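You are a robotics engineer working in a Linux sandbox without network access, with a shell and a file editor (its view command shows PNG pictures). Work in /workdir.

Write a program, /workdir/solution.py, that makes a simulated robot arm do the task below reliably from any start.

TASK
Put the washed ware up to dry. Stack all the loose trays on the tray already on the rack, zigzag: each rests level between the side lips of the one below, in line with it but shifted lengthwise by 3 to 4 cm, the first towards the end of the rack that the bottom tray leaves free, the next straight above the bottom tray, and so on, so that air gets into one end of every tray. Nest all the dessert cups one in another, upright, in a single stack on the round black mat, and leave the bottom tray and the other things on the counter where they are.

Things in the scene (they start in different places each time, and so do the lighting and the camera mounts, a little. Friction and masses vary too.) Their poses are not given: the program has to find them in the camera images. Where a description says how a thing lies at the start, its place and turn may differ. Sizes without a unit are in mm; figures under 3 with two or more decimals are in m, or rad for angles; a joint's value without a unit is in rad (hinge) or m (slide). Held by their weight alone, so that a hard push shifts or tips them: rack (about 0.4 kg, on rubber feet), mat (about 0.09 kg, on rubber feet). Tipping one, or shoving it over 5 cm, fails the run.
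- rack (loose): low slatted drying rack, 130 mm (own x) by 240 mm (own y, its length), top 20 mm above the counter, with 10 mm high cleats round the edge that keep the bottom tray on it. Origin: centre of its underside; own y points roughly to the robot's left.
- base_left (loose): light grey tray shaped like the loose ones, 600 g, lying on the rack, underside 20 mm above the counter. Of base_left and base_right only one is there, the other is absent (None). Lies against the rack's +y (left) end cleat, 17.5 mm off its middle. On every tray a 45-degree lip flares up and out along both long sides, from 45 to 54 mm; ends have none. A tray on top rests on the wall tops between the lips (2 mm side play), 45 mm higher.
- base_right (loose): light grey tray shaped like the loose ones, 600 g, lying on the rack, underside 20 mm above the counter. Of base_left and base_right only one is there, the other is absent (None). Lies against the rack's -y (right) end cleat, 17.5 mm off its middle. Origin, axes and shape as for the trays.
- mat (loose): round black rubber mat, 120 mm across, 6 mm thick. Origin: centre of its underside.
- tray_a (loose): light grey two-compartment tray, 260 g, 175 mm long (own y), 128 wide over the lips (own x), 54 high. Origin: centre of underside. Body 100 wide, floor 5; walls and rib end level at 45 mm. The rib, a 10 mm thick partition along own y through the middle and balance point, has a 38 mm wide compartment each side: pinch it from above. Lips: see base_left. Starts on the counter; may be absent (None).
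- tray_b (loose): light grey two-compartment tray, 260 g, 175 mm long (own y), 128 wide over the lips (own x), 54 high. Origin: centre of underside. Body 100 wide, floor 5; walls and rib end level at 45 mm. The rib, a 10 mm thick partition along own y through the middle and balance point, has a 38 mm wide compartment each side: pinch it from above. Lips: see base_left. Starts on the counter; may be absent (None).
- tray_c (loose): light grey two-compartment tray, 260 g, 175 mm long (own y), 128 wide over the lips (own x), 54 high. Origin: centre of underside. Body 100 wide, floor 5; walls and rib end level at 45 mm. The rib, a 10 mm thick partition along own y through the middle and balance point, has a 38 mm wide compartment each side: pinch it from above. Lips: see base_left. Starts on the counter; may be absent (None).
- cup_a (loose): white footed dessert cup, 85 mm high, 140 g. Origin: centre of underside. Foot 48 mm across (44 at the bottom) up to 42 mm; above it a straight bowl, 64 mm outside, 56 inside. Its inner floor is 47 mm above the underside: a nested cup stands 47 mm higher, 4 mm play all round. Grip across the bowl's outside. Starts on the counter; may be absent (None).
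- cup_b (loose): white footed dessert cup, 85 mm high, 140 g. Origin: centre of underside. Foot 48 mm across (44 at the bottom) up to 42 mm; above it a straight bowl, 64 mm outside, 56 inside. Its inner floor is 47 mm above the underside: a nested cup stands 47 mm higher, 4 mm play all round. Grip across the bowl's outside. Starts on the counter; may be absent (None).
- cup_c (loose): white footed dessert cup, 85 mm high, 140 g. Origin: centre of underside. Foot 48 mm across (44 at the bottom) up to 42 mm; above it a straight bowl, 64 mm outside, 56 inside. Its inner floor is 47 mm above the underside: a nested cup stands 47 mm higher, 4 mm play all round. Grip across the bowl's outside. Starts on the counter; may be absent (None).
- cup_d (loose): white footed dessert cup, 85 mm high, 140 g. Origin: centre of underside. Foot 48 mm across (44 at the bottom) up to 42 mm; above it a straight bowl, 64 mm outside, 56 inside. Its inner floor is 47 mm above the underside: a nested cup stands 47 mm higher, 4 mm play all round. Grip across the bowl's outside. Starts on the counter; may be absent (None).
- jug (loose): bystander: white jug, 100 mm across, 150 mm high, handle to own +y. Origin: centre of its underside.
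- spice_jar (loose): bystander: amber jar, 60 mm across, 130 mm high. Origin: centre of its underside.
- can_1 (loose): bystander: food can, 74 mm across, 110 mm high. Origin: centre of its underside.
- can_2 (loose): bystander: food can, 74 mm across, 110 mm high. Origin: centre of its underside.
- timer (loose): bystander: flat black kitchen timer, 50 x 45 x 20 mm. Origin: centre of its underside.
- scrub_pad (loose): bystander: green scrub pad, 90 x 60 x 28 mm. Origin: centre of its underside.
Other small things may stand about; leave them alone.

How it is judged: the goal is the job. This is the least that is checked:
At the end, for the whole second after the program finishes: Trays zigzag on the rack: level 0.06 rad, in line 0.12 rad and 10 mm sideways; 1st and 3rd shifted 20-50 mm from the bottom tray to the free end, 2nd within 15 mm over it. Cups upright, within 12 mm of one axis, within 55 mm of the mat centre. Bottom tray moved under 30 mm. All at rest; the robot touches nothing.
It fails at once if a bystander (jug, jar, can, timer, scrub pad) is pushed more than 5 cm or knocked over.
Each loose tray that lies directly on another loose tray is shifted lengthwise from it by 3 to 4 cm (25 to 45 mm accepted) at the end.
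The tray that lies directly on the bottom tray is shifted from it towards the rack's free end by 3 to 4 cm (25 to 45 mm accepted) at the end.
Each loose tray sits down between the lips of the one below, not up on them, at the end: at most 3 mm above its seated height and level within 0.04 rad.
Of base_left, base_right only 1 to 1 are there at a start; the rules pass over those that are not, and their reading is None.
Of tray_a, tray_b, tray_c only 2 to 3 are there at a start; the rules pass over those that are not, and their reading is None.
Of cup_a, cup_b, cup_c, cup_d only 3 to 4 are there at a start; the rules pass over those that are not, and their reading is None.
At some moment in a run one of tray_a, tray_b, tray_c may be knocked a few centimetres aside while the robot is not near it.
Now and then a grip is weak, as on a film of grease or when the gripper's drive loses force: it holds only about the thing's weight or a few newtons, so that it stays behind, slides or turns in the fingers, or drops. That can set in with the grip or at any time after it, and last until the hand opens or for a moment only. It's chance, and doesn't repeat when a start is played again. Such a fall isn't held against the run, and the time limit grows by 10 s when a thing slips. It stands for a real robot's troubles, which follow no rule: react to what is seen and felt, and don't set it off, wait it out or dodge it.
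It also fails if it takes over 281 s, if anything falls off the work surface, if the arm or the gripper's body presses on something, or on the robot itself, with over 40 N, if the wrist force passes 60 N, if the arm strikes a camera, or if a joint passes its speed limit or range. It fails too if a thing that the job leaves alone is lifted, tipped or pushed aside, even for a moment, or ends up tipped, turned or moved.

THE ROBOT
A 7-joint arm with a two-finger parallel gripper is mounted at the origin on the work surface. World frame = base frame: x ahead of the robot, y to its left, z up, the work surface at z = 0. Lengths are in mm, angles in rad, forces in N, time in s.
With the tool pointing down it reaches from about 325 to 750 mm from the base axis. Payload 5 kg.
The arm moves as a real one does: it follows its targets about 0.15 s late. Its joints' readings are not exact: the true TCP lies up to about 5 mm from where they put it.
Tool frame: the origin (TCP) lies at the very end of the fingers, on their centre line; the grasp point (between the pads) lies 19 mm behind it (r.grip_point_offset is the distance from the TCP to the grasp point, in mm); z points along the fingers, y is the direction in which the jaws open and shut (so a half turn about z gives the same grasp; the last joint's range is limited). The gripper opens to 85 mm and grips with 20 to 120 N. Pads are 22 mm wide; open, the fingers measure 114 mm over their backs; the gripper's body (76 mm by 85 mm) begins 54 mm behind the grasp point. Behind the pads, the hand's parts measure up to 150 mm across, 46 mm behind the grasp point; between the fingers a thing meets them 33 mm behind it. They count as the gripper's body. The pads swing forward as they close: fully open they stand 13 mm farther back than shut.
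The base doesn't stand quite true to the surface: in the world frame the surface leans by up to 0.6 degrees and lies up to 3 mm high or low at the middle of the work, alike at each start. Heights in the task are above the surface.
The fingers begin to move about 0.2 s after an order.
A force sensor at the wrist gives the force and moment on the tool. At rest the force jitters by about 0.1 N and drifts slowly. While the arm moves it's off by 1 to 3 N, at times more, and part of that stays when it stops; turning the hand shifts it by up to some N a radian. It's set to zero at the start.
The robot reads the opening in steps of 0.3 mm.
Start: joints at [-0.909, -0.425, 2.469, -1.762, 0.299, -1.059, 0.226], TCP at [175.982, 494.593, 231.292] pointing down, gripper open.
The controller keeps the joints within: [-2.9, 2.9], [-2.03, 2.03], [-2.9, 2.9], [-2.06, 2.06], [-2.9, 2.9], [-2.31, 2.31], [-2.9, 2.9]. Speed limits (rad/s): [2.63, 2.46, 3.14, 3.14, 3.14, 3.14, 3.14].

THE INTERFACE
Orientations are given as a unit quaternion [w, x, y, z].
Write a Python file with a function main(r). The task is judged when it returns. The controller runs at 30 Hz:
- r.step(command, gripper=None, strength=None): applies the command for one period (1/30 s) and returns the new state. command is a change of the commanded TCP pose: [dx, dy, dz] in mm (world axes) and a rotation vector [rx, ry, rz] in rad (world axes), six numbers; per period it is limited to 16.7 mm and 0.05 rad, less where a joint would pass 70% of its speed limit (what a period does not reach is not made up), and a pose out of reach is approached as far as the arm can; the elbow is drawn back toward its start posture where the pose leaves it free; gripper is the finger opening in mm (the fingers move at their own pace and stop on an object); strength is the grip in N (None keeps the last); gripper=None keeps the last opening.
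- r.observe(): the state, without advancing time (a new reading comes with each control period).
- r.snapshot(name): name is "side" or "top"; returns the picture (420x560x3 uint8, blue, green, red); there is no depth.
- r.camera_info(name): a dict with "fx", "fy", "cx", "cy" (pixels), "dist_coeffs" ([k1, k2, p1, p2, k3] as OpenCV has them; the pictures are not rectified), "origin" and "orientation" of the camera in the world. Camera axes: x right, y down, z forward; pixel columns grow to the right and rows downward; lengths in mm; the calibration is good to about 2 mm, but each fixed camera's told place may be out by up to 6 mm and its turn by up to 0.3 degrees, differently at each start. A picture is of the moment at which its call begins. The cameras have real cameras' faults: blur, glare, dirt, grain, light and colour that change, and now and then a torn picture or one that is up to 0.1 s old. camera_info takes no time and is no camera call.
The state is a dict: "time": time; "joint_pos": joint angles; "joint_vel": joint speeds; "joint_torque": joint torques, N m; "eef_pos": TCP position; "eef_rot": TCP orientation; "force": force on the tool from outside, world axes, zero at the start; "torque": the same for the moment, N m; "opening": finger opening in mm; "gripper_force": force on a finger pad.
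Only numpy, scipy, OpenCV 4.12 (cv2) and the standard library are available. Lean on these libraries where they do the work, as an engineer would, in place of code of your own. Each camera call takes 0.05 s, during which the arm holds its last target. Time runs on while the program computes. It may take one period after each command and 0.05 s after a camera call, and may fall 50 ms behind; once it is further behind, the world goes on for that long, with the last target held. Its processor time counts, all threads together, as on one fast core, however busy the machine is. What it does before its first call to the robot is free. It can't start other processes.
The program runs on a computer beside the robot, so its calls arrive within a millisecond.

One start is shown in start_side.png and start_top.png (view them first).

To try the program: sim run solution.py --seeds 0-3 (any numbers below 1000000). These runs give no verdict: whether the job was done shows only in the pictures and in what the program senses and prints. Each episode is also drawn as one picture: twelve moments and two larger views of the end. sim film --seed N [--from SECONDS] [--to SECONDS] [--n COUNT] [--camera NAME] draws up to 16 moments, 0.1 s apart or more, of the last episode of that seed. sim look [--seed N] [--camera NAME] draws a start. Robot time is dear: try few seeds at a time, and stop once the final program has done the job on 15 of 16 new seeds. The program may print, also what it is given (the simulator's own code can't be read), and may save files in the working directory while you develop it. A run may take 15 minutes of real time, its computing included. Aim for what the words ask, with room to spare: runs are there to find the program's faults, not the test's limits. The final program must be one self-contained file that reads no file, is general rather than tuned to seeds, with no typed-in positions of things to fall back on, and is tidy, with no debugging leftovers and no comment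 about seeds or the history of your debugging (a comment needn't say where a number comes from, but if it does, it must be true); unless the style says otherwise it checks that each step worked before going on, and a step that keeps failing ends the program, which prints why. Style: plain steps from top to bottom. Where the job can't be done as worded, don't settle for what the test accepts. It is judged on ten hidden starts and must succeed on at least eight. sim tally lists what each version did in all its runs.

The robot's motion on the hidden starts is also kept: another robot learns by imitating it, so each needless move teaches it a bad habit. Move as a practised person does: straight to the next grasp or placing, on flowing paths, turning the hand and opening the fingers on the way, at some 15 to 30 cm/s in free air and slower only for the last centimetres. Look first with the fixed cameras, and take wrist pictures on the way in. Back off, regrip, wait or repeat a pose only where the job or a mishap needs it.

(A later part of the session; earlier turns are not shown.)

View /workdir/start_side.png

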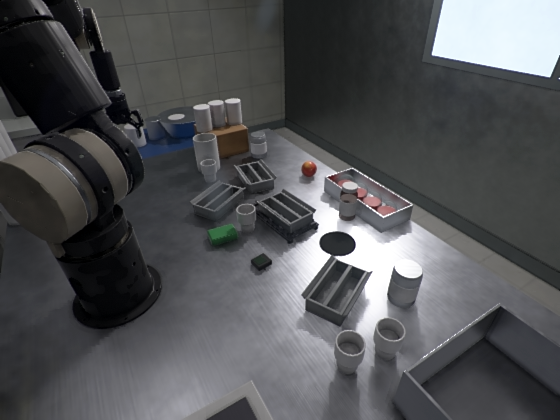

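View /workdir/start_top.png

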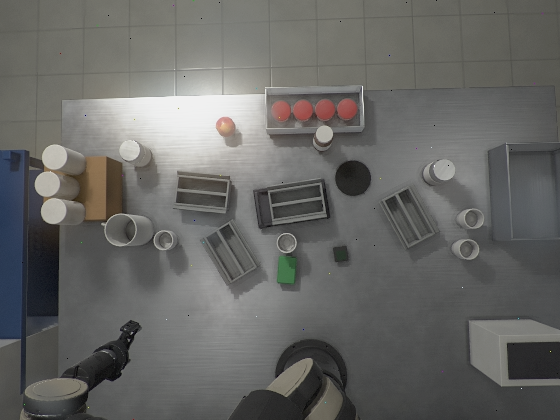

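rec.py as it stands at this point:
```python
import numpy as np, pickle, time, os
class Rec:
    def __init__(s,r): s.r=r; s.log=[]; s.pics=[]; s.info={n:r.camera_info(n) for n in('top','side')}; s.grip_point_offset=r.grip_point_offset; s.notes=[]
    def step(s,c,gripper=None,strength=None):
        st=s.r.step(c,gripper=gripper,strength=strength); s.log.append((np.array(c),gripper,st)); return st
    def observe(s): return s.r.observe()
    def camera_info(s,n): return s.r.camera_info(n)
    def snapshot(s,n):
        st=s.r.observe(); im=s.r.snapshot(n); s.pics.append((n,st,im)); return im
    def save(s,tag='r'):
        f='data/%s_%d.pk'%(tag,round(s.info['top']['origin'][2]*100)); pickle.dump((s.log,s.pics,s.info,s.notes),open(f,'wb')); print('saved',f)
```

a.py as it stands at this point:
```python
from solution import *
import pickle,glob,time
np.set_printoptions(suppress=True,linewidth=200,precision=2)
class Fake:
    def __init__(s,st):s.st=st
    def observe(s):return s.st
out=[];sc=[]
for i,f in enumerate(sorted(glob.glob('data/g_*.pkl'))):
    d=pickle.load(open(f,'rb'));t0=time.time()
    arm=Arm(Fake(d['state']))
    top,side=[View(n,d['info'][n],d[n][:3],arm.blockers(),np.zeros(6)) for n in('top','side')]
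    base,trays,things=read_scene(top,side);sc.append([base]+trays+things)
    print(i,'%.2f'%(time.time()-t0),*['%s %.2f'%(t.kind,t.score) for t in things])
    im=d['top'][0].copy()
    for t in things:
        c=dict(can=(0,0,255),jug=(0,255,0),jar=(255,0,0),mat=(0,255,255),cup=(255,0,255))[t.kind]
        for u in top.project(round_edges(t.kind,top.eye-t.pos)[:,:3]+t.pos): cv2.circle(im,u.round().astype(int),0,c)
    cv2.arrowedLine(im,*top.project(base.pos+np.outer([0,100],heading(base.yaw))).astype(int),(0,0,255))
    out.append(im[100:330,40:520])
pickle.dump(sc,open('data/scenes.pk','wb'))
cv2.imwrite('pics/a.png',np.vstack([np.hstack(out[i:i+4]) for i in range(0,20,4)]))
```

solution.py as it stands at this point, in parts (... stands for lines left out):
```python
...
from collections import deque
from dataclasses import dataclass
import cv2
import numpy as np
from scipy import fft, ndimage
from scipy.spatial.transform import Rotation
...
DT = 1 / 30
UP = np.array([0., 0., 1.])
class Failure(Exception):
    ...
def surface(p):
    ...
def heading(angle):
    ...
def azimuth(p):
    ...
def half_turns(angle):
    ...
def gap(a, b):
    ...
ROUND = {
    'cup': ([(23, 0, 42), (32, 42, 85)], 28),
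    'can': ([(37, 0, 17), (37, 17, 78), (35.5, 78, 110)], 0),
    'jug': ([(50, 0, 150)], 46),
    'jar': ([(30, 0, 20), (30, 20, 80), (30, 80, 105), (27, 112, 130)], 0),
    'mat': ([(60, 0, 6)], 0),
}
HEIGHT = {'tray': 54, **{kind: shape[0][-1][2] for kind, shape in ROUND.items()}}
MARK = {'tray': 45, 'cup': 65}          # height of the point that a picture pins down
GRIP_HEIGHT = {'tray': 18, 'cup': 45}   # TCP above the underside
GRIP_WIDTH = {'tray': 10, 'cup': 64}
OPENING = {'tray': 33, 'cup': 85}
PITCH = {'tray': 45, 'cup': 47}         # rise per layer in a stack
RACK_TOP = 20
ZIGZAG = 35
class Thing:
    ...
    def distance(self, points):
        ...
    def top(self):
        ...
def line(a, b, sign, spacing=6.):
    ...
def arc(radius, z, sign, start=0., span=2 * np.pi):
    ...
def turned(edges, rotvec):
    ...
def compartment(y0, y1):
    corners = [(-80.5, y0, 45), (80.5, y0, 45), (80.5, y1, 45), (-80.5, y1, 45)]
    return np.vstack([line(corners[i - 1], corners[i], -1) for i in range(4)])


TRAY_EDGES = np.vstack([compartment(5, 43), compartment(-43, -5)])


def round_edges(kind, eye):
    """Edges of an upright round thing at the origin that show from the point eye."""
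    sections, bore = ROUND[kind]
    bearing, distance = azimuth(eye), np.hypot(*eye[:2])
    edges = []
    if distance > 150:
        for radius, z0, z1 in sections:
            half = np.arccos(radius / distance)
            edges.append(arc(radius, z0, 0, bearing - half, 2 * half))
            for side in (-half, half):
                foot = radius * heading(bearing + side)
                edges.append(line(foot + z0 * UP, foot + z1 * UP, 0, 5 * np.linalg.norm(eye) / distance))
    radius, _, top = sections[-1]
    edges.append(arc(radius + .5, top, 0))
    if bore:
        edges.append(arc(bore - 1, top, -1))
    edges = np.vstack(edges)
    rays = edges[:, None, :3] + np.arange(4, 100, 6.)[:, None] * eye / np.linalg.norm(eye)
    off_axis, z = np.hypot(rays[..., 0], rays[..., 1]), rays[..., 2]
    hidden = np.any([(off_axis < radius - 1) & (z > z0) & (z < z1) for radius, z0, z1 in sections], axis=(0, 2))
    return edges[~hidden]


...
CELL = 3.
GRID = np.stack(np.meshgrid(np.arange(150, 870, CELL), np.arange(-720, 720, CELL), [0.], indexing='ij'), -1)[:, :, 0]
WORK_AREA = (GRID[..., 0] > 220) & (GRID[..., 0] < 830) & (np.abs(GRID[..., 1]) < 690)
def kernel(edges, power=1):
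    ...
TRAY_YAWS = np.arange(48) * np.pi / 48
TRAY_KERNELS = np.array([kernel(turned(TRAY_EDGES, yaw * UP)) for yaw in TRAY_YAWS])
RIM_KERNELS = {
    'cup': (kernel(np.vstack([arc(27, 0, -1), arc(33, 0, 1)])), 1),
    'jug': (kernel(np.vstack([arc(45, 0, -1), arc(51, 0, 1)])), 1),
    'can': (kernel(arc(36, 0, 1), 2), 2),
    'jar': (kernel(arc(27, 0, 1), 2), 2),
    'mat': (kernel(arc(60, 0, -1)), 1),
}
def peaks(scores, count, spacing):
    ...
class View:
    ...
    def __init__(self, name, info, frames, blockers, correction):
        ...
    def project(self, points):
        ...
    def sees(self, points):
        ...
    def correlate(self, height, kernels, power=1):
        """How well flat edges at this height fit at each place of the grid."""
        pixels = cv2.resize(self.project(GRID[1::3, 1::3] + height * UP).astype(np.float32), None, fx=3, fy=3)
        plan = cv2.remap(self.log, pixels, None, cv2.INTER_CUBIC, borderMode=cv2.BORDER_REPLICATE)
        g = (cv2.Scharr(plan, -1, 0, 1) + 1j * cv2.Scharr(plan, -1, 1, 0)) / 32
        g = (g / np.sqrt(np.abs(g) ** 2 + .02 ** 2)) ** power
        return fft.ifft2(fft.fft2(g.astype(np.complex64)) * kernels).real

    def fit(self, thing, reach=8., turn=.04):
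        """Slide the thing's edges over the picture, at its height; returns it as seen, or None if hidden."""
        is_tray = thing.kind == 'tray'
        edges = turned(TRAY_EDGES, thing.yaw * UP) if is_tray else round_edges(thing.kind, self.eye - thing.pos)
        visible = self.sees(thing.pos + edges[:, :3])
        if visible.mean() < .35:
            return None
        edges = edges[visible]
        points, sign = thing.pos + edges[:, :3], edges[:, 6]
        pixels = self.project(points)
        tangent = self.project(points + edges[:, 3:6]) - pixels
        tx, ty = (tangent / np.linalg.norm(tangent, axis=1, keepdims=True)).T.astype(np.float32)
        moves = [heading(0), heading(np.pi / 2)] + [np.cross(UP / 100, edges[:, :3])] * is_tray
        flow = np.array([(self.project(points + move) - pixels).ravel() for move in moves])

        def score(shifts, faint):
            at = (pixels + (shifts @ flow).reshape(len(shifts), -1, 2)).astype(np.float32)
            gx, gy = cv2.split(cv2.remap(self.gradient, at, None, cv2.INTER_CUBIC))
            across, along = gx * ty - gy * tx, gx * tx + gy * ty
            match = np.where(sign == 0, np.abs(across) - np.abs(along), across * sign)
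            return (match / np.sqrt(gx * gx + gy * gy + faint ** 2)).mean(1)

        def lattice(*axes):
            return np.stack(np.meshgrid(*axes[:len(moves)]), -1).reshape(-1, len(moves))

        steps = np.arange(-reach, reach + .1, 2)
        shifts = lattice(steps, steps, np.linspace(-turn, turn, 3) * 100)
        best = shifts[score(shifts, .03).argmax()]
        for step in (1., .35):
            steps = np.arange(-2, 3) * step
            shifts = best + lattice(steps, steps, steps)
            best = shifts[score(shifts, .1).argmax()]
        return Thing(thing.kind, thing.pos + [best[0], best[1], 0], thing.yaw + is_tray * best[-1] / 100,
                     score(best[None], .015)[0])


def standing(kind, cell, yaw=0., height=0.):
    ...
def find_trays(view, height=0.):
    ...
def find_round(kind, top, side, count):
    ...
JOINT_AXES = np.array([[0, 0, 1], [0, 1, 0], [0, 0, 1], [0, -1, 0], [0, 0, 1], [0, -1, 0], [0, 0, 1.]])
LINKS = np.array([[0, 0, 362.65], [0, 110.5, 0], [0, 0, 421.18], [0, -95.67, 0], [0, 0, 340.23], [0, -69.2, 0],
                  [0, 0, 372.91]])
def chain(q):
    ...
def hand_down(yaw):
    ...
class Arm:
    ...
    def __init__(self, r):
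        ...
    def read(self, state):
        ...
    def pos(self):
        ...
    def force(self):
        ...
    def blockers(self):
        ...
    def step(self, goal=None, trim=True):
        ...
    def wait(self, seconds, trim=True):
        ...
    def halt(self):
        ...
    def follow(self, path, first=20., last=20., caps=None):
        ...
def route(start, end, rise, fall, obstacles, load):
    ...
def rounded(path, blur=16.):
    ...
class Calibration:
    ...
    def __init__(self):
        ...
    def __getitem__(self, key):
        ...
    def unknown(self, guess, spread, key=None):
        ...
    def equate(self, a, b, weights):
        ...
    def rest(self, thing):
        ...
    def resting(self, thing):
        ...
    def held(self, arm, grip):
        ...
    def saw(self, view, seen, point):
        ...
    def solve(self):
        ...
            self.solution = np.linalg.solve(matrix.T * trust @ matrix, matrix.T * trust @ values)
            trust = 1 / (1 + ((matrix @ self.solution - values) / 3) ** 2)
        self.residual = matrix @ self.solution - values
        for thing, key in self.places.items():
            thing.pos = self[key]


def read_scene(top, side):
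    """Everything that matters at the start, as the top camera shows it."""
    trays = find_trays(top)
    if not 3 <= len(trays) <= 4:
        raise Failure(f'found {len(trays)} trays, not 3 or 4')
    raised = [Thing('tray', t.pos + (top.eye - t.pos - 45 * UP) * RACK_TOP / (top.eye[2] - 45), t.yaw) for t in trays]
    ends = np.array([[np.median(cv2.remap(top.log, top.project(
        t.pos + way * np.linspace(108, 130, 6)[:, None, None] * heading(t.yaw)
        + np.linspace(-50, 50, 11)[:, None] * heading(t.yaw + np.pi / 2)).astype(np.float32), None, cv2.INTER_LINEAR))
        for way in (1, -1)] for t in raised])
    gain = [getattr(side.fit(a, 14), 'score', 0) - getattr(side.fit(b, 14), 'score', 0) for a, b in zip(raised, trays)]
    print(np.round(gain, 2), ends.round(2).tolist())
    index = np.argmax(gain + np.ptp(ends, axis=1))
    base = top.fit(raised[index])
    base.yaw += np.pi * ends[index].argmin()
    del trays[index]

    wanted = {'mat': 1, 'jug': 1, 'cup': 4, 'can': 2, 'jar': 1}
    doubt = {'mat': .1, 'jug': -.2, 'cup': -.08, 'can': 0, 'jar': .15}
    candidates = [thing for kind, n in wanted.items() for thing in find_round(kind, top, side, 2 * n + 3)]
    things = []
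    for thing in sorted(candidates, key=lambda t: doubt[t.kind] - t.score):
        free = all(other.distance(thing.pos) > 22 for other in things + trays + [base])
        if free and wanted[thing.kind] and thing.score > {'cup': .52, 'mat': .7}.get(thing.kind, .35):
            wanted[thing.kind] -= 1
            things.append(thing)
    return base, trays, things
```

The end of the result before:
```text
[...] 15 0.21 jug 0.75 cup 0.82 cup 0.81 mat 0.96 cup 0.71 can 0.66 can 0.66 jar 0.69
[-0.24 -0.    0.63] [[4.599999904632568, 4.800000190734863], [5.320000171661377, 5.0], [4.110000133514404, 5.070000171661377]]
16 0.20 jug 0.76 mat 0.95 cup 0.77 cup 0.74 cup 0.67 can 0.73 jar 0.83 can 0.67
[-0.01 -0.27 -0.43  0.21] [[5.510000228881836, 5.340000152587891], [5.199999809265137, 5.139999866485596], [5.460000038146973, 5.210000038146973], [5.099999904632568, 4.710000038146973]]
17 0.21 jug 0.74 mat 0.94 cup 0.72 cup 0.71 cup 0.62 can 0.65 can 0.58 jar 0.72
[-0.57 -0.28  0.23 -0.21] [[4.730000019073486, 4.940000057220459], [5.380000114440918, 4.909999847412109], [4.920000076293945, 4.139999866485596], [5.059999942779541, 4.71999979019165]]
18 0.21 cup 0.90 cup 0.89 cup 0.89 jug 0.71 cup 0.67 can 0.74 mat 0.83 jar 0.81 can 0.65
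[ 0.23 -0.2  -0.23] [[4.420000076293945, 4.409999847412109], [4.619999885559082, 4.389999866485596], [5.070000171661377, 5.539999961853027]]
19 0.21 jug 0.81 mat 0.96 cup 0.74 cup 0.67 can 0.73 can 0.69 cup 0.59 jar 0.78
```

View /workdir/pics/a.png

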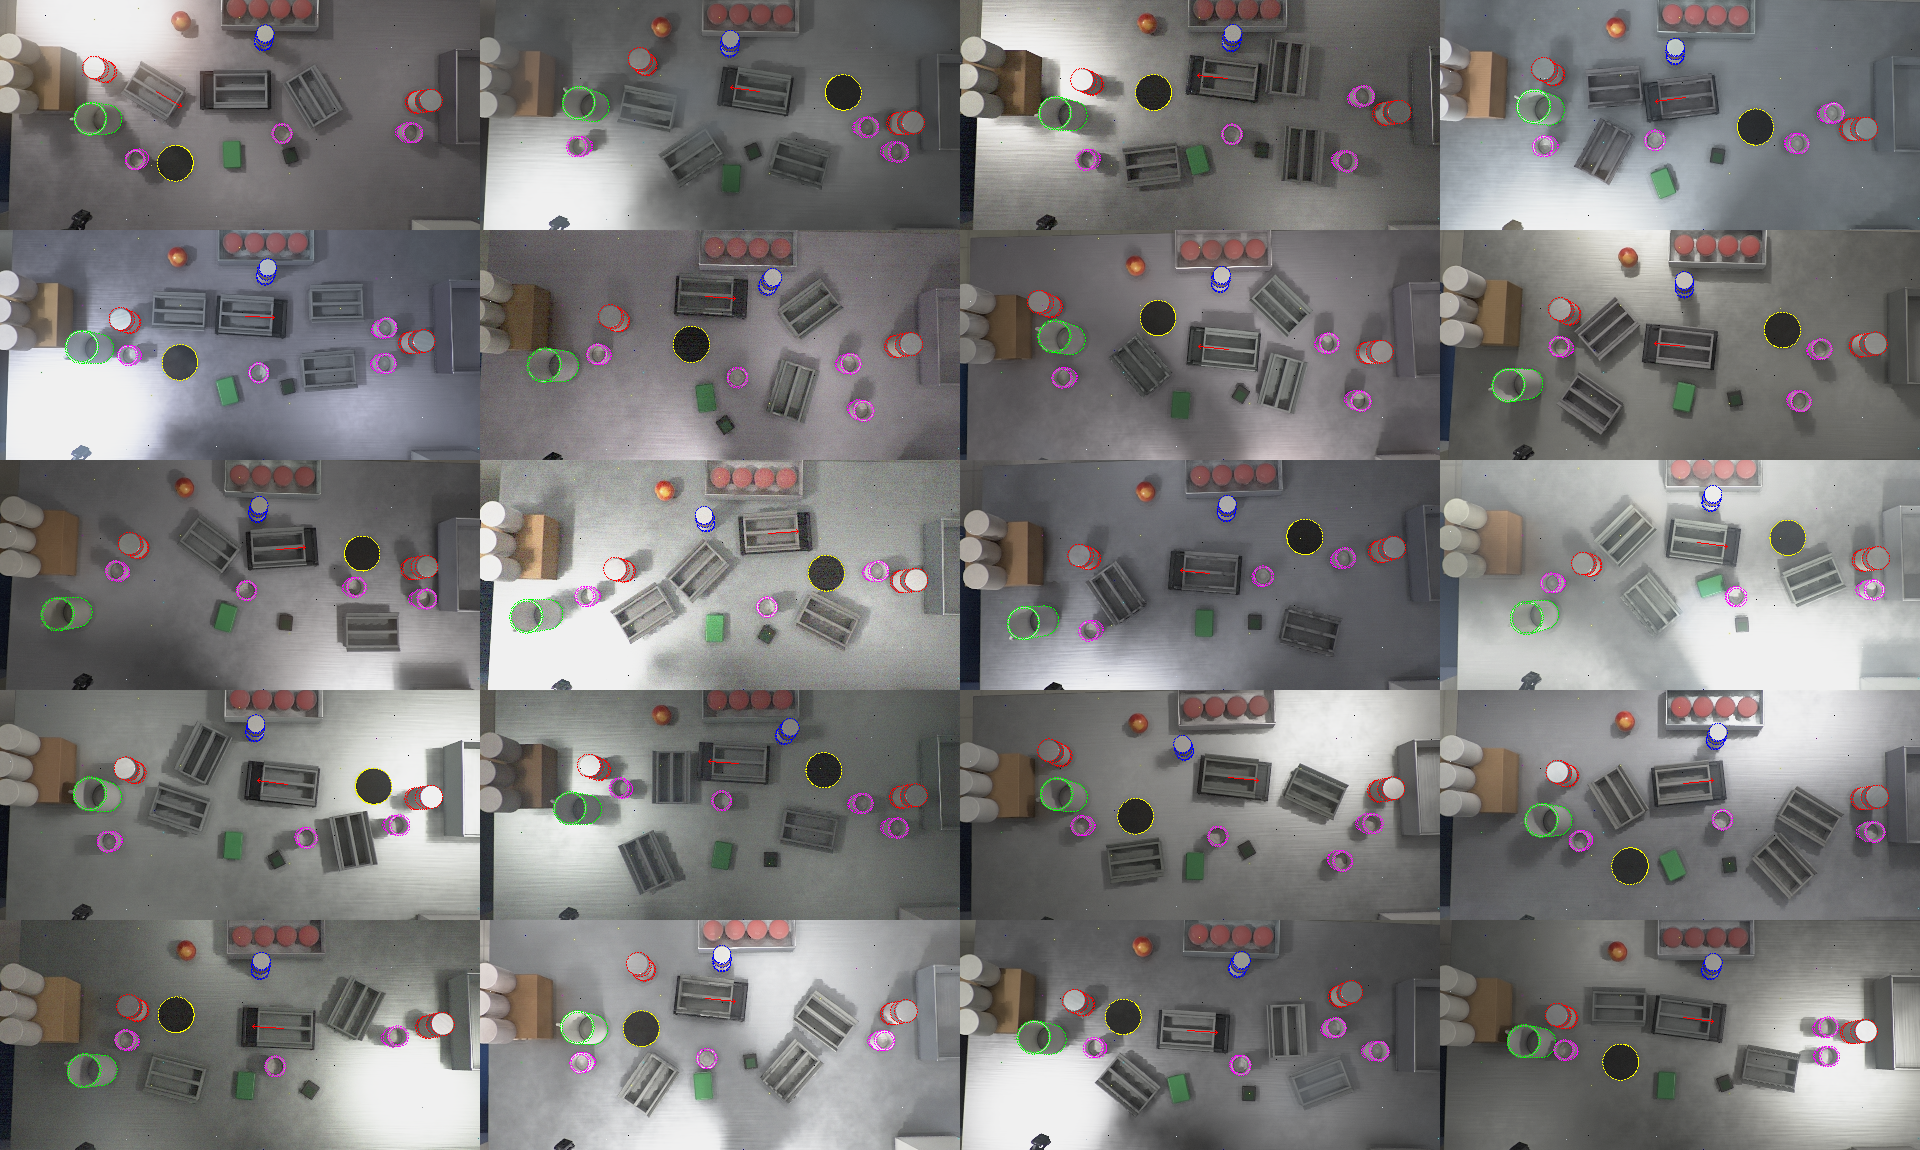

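```bash
cd /workdir; python3 - <<'E'
s=open('solution.py').read()
a=s.index("    raised = [Thing('tray'");b=s.index("    wanted = {")
s=s[:a]+'''    heights = [stereo_height(tray, top, side) for tray in trays]
    base = trays.pop(np.argmax(heights))
    base = top.fit(slid(base, top, RACK_TOP))
    outline = [sum(view.match(seen.pos, turned(RACK_EDGES, (seen.yaw + flip) * UP))
                   for view, seen in ((top, base), (side, side.fit(base, 16) or base))) for flip in (0, np.pi)]
    base.yaw += np.pi * np.argmax(outline)
    print(np.round(heights), np.round(outline,2))

'''+s[b:]
s=s.replace('''def read_scene(''','''def slid(thing, view, rise):
    """The thing raised along the view's line of sight, so that it looks the same."""
    ray = view.eye - thing.pos - MARK[thing.kind] * UP
    return Thing(thing.kind, thing.pos + ray * rise / ray[2], thing.yaw)


def stereo_height(thing, top, side):
    """How much higher than assumed a thing found in the top picture really is."""
    guess = slid(thing, top, 10)
    seen = side.fit(guess, 28)
    if not seen:
        return 0.
    apart = (slid(guess, top, 1).pos - guess.pos - slid(seen, side, 1).pos + seen.pos)[:2]
    return 10 + apart @ (seen.pos - guess.pos)[:2] / (apart @ apart)


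def read_scene(''')
s=s.replace('''

def round_edges(''','''# The dark rack as it shows round the bottom tray, with the free end towards +x.
RACK_EDGES = np.vstack([line((137, -60, 8), (137, 60, 8), -1), line((-103, 60, 8), (-103, -60, 8), -1),
                        line((100, -65, 5), (135, -65, 5), -1, 3), line((135, 65, 5), (100, 65, 5), -1, 3)])


def round_edges(''')
s=s.replace('''    def fit(self, thing''','''    def match(self, origin, edges):
        """How well signed edges fit where they are put."""
        pixels = self.project(origin + edges[:, :3])
        tangent = self.project(origin + edges[:, :3] + edges[:, 3:6]) - pixels
        g = cv2.remap(self.gradient, pixels[None].astype(np.float32), None, cv2.INTER_LINEAR)[0]
        across = (g[:, 0] * tangent[:, 1] - g[:, 1] * tangent[:, 0]) / np.linalg.norm(tangent, axis=1)
        return np.mean(across * edges[:, 6] / np.sqrt((g * g).sum(1) + .05 ** 2))

    def fit(self, thing''')
open('solution.py','w').write(s)
s=open('a.py').read()
s=s.replace("    out.append(im[100:330,40:520])","""    z=[]
    for v,b in((top,base),(side,side.fit(base,16))):
        u=v.project(b.pos+20*UP).round();c=cv2.resize(cv2.getRectSubPix(d[v.name][0],(100,70),tuple(u)),None,fx=3,fy=3,interpolation=cv2.INTER_CUBIC)
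        for p in v.project(turned(RACK_EDGES,b.yaw*UP)[:,:3]+b.pos): cv2.circle(c,((p-u+[50,35])*3).round().astype(int),0,(0,0,255))
        z.append(c)
    out.append(np.hstack(z))""").replace("out[i:i+4]) for i in range(0,20,4)","out[i:i+3]) for i in (0,3,6,9,12,17)").replace("    print(i,","    0 and print(i,")
open('a.py','w').write(s)
E
OMP_NUM_THREADS=1 python3 a.py
```

View /workdir/pics/a.png

```text
[22.  5.  3.] [1.23 0.32]
[14. -5. -4. -6.] [1.2  0.58]
[ 4. 26.  5.  5.] [1.48 0.53]
[13. -8. -8.] [1.11 0.45]
[ 4. 25.  7.  2.] [0.44 0.97]
[ 7. 27.  8.] [0.14 1.29]
[16. -5. -6. -4.] [1.3  0.18]
[23.  3.  5.] [1.39 0.54]
[17. -1. -6.] [0.16 1.37]
[-5. 12. -6. -5.] [-0.15  1.24]
[ 6.  6. 26.] [1.39 0.33]
[ 7.  8. 28.  7.] [0.16 1.12]
[-4. -1. -4. 17.] [1.13 0.38]
[-6. -9. 12. -8.] [1.05 0.65]
[-2. -4. 16.] [0.42 1.58]
[-4. 15. -4. -5.] [0.05 1.33]
[ 1.  5. 22.] [0.99 0.32]
[ 2.  1.  4. 25.] [0.28 1.03]
[ 0. -0. 21. -1.] [0.31 0.92]
[19. -2. -4.] [0.63 1.12]
```

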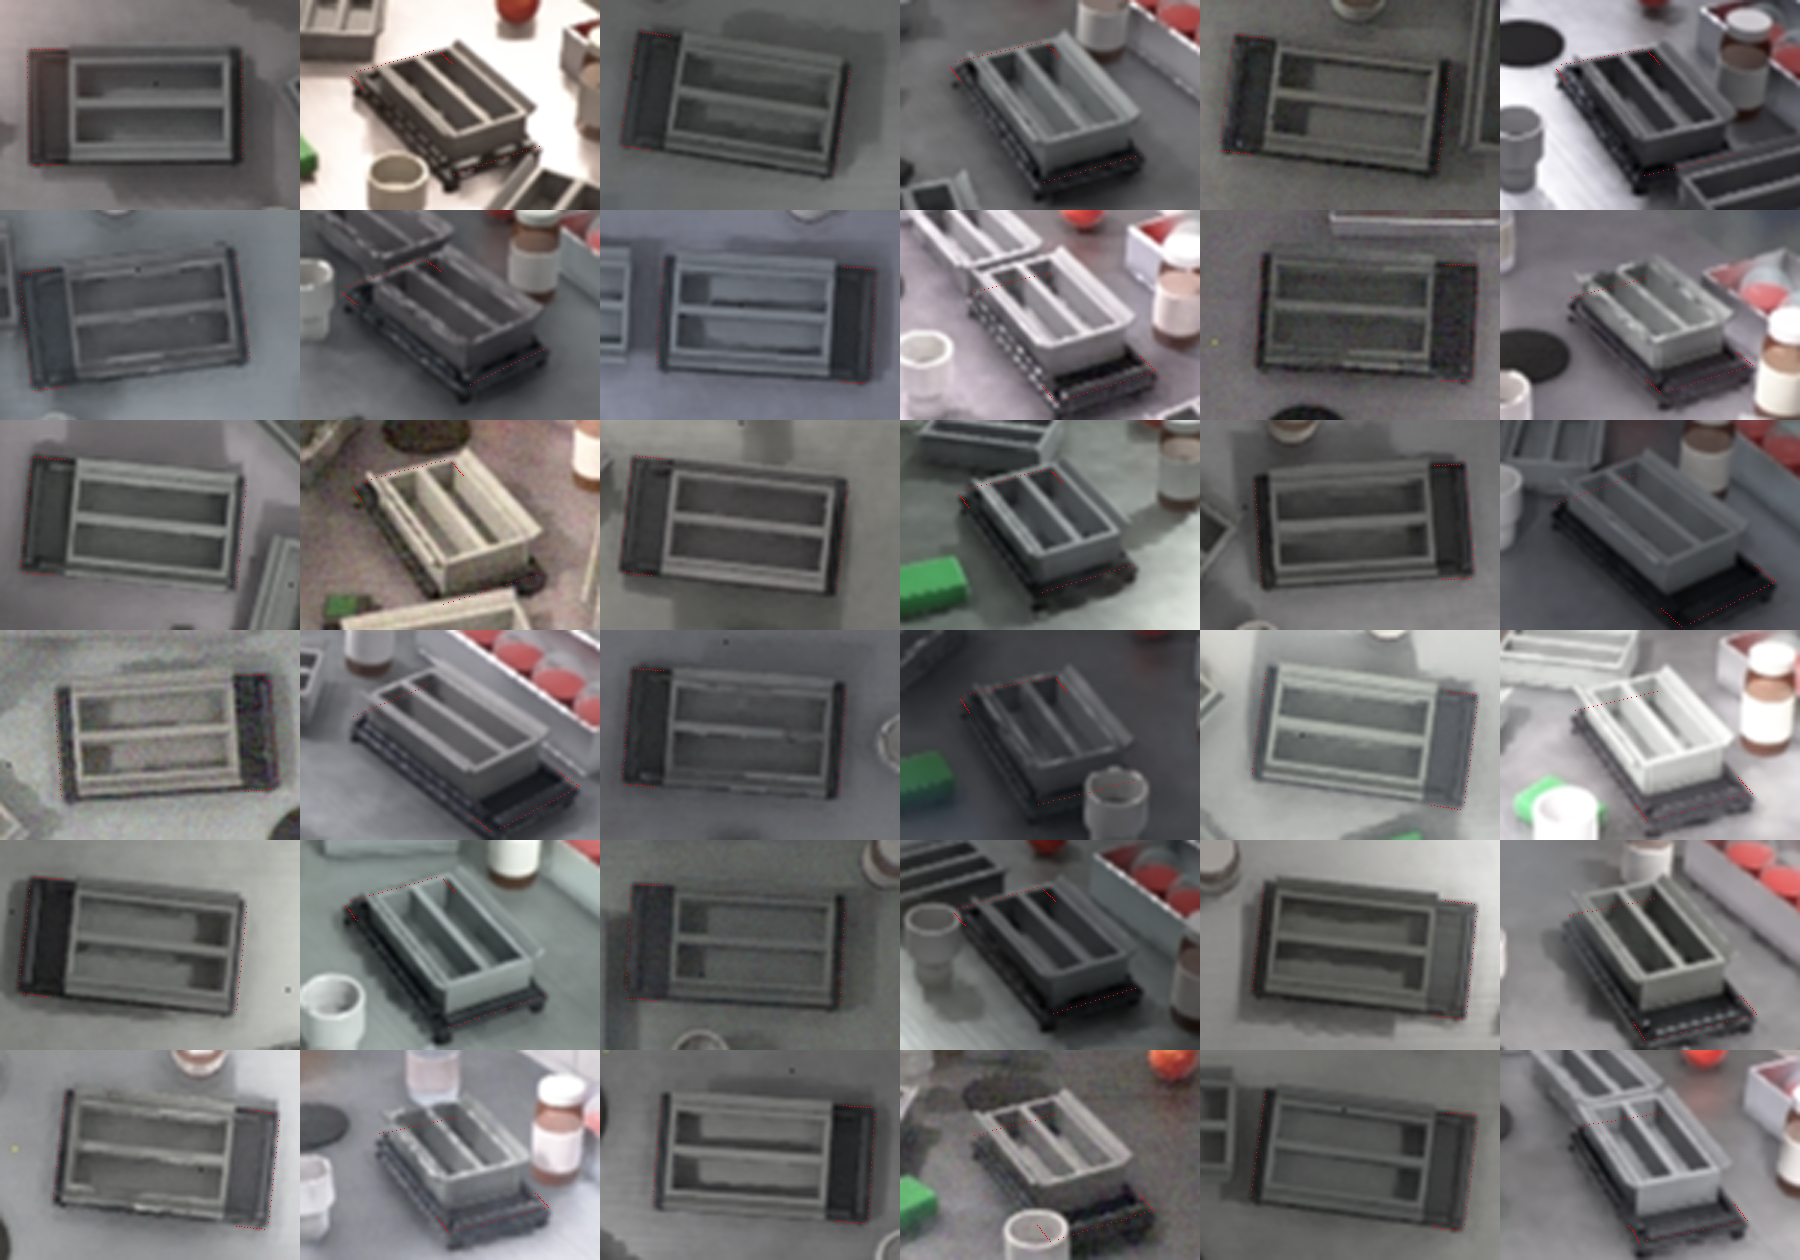

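```bash
cd /workdir; python3 - <<'E'
s=open('solution.py').read()
a=s.index("    outline = [sum(");b=s.index("    wanted = {")
s=s[:a]+'''    outline = [top.match(base.pos, turned(RACK_EDGES, (base.yaw + flip) * UP)) for flip in (0, np.pi)]
    base.yaw += np.pi * np.argmax(outline)

'''+s[b:]
open('solution.py','w').write(s)
E
cat > exp.py <<'E'
import sys; sys.path.insert(0,'/workdir')
from solution import *
from rec import Rec
np.set_printoptions(suppress=True,linewidth=200,precision=1)
def hand_room(pos,yaw,opening,obstacles):
    room=30.
    for length,width,above in((opening/2+15,14,5),(opening/2+33,20,45),(43,38,70)):
        a=np.linspace(-1,1,9);xy=np.array([(u*width,v*length) for u in(-1,0,1) for v in a])
        pts=pos+np.outer(xy[:,0],heading(yaw))+np.outer(xy[:,1],heading(yaw+np.pi/2))
        room=min([room]+[t.distance(pts).min() for t in obstacles if t.top>pos[2]+above])
    return room
def main(r):
    r=Rec(r)
    try: job(r)
    finally: r.save()
def job(r):
    arm=Arm(r);cal=Calibration()
    def look(n,k=1): return View(n,r.camera_info(n),[r.snapshot(n) for _ in range(k)],arm.blockers(),cal[n].copy())
    def P(*a): print('%.1f'%arm.state['time'],*a)
    def solve(): cal.solve(); arm.joint_offsets=cal['joints']
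    top,side=look('top',3),look('side',3)
    base,trays,things=read_scene(top,side)
    cups=[t for t in things if t.kind=='cup'];mat=[t for t in things if t.kind=='mat'][0];things+=trays+[base]
    for t in cups+trays+[base]:
        cal.rest(t);cal.saw(top,t,cal.resting(t));cal.saw(side,side.fit(t,16),cal.resting(t))
    solve();top=look('top');mat.pos=top.fit(mat).pos
    P('cal',cal['top'],cal['side'])
    def wrist(pos,yaw): return azimuth(pos)-yaw+.7
    def near_yaw(pos,yaw):
        now=wrist(arm.goal,arm.goal[3]);o=[yaw+k*np.pi for k in range(-3,4) if abs(wrist(pos,yaw+k*np.pi))<2.1]
        return min(o,key=lambda y:abs(wrist(pos,y)-now))
    def lower(z,v,lim):
        f0=arm.force
        while arm.goal[2]>z:
            arm.step(arm.goal-[0,0,min(v*DT,arm.goal[2]-z+1e-6),0])
            if arm.state['force'][2]-f0[2]>lim: arm.halt();return True
        return False
    first=True;tower=[];stack=[base]
    myaw=azimuth(mat.pos-side.eye)+np.pi/2
    while cups or trays:
        todo=cups or trays
        t=min(todo,key=lambda t:gap(t.pos,np.array([500,0,0]) if first else arm.pos));todo.remove(t);things.remove(t)
        if t.kind=='tray':
            s=look('side').fit(t,12);P('relook',s and (s.pos-t.pos,s.score))
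            if not s or s.score<.8:
                c=find_trays(look('top'))+find_trays(look('side'));c=min(c,key=lambda c:gap(c.pos,t.pos));P('moved',c.pos-t.pos,c.yaw-t.yaw);t=c;cal.rest(t)
        g=t.pos+GRIP_HEIGHT[t.kind]*UP
        if t.kind=='cup':
            ys=[near_yaw(g,y) for y in np.arange(24)*np.pi/24]
            yaw=max(ys,key=lambda y:hand_room(g,y,85,things)-3*abs(wrist(g,y)-wrist(arm.goal,arm.goal[3]))-3*abs(half_turns(wrist(g,y)-wrist(mat.pos,myaw))))
        else: yaw=near_yaw(g,t.yaw)
        P('pick',t.kind,t.pos,round(yaw,2),'room',round(hand_room(g,yaw,OPENING[t.kind],things)))
        end=np.r_[t.pos[:2],t.pos[2]+{'cup':80,'tray':55}[t.kind],yaw]
        path=route(arm.goal,end,{True:0,False:60}[first],35,things,[])
        if first:
            via=np.r_[450*heading(.7)[:2],340,arm.goal[3]]
            via2=np.r_[470*heading(.3)[:2],310,arm.goal[3]]
            p2=route(via2,end,0,35,things,[])
            path=rounded(np.vstack([rounded(np.array([arm.goal,via,via2,p2[20]]),40),p2[21:]]))
        z0=arm.goal[2]
        for left in arm.follow(path,last=50):
            if arm.goal[2]>z0+45 or left<1: arm.opening=OPENING[t.kind]
        first=False
        hit=lower(g[2],50,6);arm.wait(.2);P('down',hit,arm.pos-g,arm.state['joint_pos'].round(2).tolist())
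        arm.opening=0;arm.wait(.65)
        f0=arm.force;P('closed',arm.state['opening'],arm.state['gripper_force'],arm.force)
        grip=cal.unknown(np.array([0,0,-GRIP_HEIGHT[t.kind]]),[10,.4,6])
        cal.equate(cal.held(arm,grip),cal.resting(t),np.array([heading(yaw),UP])/.7)
        def inhand(tag):
            for n in('side','top'):
                v=look(n);e=Thing(t.kind,arm.pos+Rotation.from_rotvec(arm.goal[3]*UP).apply(cal[grip]),arm.goal[3]);s=v.fit(e,10)
                P(tag,n,s and (s.pos-e.pos,round(s.yaw-e.yaw,3),round(s.score,2)))
                if s and s.score>(.4 if t.kind=='cup' else .8):cal.saw(v,s,cal.held(arm,grip))
            solve();P('grip',cal[grip],'joints',cal['joints']*1000,'corr',arm.jacobian@arm.joint_offsets)
        inhand('gripped')
        def target():
            if t.kind=='cup': return tower[-1].pos+47*UP if tower else mat.pos+6*UP
            return stack[-1].pos+45*UP+heading(base.yaw)*35*(1 if len(stack)%2 else -1)
        yaw=near_yaw(target(),myaw if t.kind=='cup' else base.yaw)
        def tcp(): return target()-Rotation.from_rotvec(yaw*UP).apply(cal[grip])
        clear={'cup':38*bool(tower)+12,'tray':21}[t.kind]
        obs=[o for o in things if o not in(tower+[mat] if t.kind=='cup' else stack)]
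        for left in arm.follow(route(arm.goal,np.r_[tcp()+clear*UP,yaw],45,25,obs,[({'cup':32,'tray':108}[t.kind],GRIP_HEIGHT[t.kind])])): pass
        arm.wait(.4);P('hover',arm.force-f0,arm.state['opening'],arm.state['gripper_force'],arm.pos-arm.goal[:3],arm.state['joint_pos'].round(2).tolist())
        if arm.state['opening']<GRIP_WIDTH[t.kind]-5: P('LOST');arm.opening=OPENING[t.kind];continue
        inhand('hover')
        arm.step(np.r_[tcp()[:2],arm.goal[2],yaw])
        hit=lower(tcp()[2]+8,50,5) or lower(tcp()[2]-8,18,3.5);arm.wait(.2,False)
        P('placed',hit,arm.pos-tcp(),arm.force-f0)
        new=Thing(t.kind,target(),base.yaw);cal.rest(new);cal.equate(cal.held(arm,grip),cal.resting(new),np.eye(3)/1.)
        (tower if t.kind=='cup' else stack).append(new);things.append(new)
        arm.opening=OPENING[t.kind];arm.wait(.45,False)
        v=look('side');s=v.fit(new,10);P('released',s and (s.pos-new.pos,round(s.yaw-new.yaw,3),round(s.score,2)))
        if s: cal.saw(v,s,cal.resting(new))
        solve()
    for left in arm.follow(route(arm.goal,np.r_[400,450,260,arm.goal[3]],60,0,things,[])):pass
    arm.wait(.3)
    for n in('top','side'):
        v=look(n,3)
        for t in stack+tower[-1:]:
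            s=v.fit(t);P(n,t.kind,t.pos,s and (s.pos-t.pos,round(s.yaw-t.yaw,3),round(s.score,2)))
    P('res',np.sort(np.abs(cal.residual))[-8:])
E
sim run exp.py --seeds 0-1
```

```text
seed 0: stopped at 40.38 s: the force at the wrist passed 60 N (40.38 s, 0.33 s of it while the program computed)
  peaks (forces smoothed over 0.04 s; joint_speed as a share of its limit): {'wrist_N': 60.53, 'joint_speed': 0.5}
  printed:
    0.0 cal [ 0.3  0.1  0.6  0.4 -0.3 -1.6] [-0.3 -0.2 -1.6 -1.6  0.8  1.8]
    0.0 pick cup [ 498.  -406.7    1.8] -1.05 room 30
    5.8 down False [-0.4  0.5 -0.1] [-1.27, 0.93, 1.11, -1.61, -0.88, -1.19, 1.09]
    6.5 closed 61.739999999999995 68.36135350138647 [-1.1 -0.4 19.7]
    6.5 gripped side (array([-1. ,  0.4,  0. ]), np.float64(0.0), np.float64(0.61))
    6.5 gripped top None
    6.5 grip [ -0.8   0.  -45.9] joints [ 0.1  0.1  0.  -0.1  0.   0.   0. ] corr [ 0.   0.1 -0.1]
    8.4 hover [  1.3  -1.4 -20.9] 61.739999999999995 66.52658710809192 [-0.6 -3.6  1.5] [-1.03, 1.06, 1.2, -1.27, -0.97, -1.42, 0.98]
    8.4 hover side (array([-1.6, -1.6,  0. ]), np.float64(0.0), np.float64(0.69))
    8.4 hover top None
    8.4 grip [ -1.5  -0.  -45.8] joints [-0.4  0.7 -0.1  0.3 -0.2  0.1  0. ] corr [-0.2 -0.3 -0.4]
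    9.5 placed True [ 0.3 -0.   0.2] [-4.6  2.9  2.8]
    10.0 released (array([0., 1., 0.]), np.float64(0.0), np.float64(0.66))
    10.0 pick cup [ 420.5 -499.7    2.2] -0.79 room 30
    12.9 down False [-0.4  1.   0.1] [-1.47, 0.96, 1.17, -1.57, -0.92, -1.24, 0.65]
    13.6 closed 63.797999999999995 66.24839745461941 [-2.2 -0.1 22.7]
    13.6 gripped side (array([2.4, 2.4, 0. ]), np.float64(0.0), np.float64(0.77))
    13.6 gripped top (array([4.7, 6.4, 0. ]), np.float64(0.0), np.float64(0.37))
    13.6 grip [  1.5   0.2 -44.6] joints [ 0.5  1.7  0.3 -0.6  0.6 -0.2  0. ] corr [ 0.3  1.3 -1. ]
    16.1 hover [  2.7  -1.3 -24.1] 63.797999999999995 66.00548788905144 [-0.8 -2.8  1.2] [-1.04, 0.96, 1.27, -1.19, -0.9, -1.56, 0.94]
    16.1 hover side (array([-3. , -3.6,  0. ]), np.float64(0.0), np.float64(0.63))
    16.1 hover top None
    16.1 grip [  2.7   0.1 -44.9] joints [ 0.1  3.   0.2 -1.1  0.5 -0.2  0. ] corr [-0.5  1.1 -2.1]
    18.0 placed True [1.2 0.  0.5] [-2.4 -0.  -2.2]
    18.4 released (array([-0.6,  1.4,  0. ]), np.float64(0.0), np.float64(0.51))
    18.4 pick cup [425.  515.9   0.3] 0.52 room 30
    23.4 down False [-1.2 -0.1 -0.6] [0.27, 1.02, 1.23, -1.51, -0.98, -1.32, 1.09]
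    24.1 closed 62.622 67.81953055411577 [-1.1 -1.2 24. ]
    24.1 gripped side (array([0. , 0.7, 0. ]), np.float64(0.0), np.float64(0.46))
    24.1 gripped top None
    24.1 grip [ -0.5   0.  -45.4] joints [ 0.5  3.4  0.5 -1.1  0.6 -0.2  0. ] corr [-2.  -0.1 -2. ]
    28.7 hover [  1.7  -0.2 -25.3] 62.622 65.60807788744569 [ 1.1 -0.8  2.2] [-1.0, 0.92, 1.27, -1.07, -0.87, -1.65, 0.89]
    28.7 hover side (array([-2.3, -2.6,  0. ]), np.float64(0.0), np.float64(0.65))
    28.7 hover top None
    28.7 grip [  0.4  -0.1 -46. ] joints [ 0.5  4.1  1.  -1.1  0.4  0.   0. ] corr [-0.   1.6 -2.7]
    30.5 placed True [ 0.7 -0.8  0.9] [ 0.7  3.1 -0.9]
    31.0 released (array([-3.6, -4. ,  0. ]), np.float64(0.0), np.float64(0.52))
    31.0 relook (array([-0.4,  0. ,  0. ]), np.float64(0.9827143509501088))
    31.0 pick tray [ 381.  -197.     1.2] -1.85 room 30
    34.4 down False [-1.2  0.7 -0.3] [-0.49, 0.62, 0.18, -2.06, -0.23, -0.49, 1.71]
    35.1 closed 9.114 58.56387197971344 [-0.2  0.7 13.5]
    35.1 gripped side (array([-1.6, -0.7,  0. ]), np.float64(0.0), np.float64(0.85))
    35.1 gripped top None
    35.1 grip [  0.2  -0.  -18.6] joints [ 0.4  4.5  1.  -1.7  0.4 -0.4  0. ] corr [-2.2  1.8 -2.3]
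    39.2 hover [ -0.2  -0.1 -16.6] 9.114 58.580836057662964 [ 0.6 -0.3  0.8] [-0.75, 0.82, 1.28, -1.69, -0.83, -1.27, -0.72]
    39.2 hover side (array([-1. , -1.6,  0. ]), np.float64(0.006), np.float64(0.76))
    39.2 hover top None
    39.2 grip [  0.2  -0.  -18.6] joints [ 0.4  4.5  1.  -1.7  0.4 -0.4  0. ] corr [-1.6  1.7 -2.4]
    saved data/r_136656.pk
seed 1: stopped at 6.24 s: the force at the wrist passed 60 N (6.24 s, 0.3 s of it while the program computed)
  peaks (forces smoothed over 0.04 s; joint_speed as a share of its limit): {'wrist_N': 60.29, 'joint_speed': 0.49}
  printed:
    0.0 cal [-0.3  2.7 -1.6  3.   0.4 -0.7] [ 0.4 -3.4 -0.7 -1.8 -0.4 -0.4]
    0.0 pick cup [453.  129.4   0.8] -0.92 room 30
    5.5 down False [-1.3  0.6  0.4] [-0.01, 0.56, 0.53, -2.06, -0.47, -0.64, 1.75]
    6.1 closed 64.092 59.69933934509754 [-7.4  7.2 46.3]
    6.1 gripped side (array([-7. , -0.3,  0. ]), np.float64(0.0), np.float64(0.44))
    6.1 gripped top None
    6.1 grip [ -2.4  -0.1 -45.1] joints [-0.4  0.6 -0.7 -1.5  0.3 -0.9  0. ] corr [-1.3 -1.1 -0.6]
    saved data/r_134839.pk
seed 0 drawn, picture: /workdir/pics/film_23_0.png
seed 1 drawn, picture: /workdir/pics/film_23_1.png
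2 run
```

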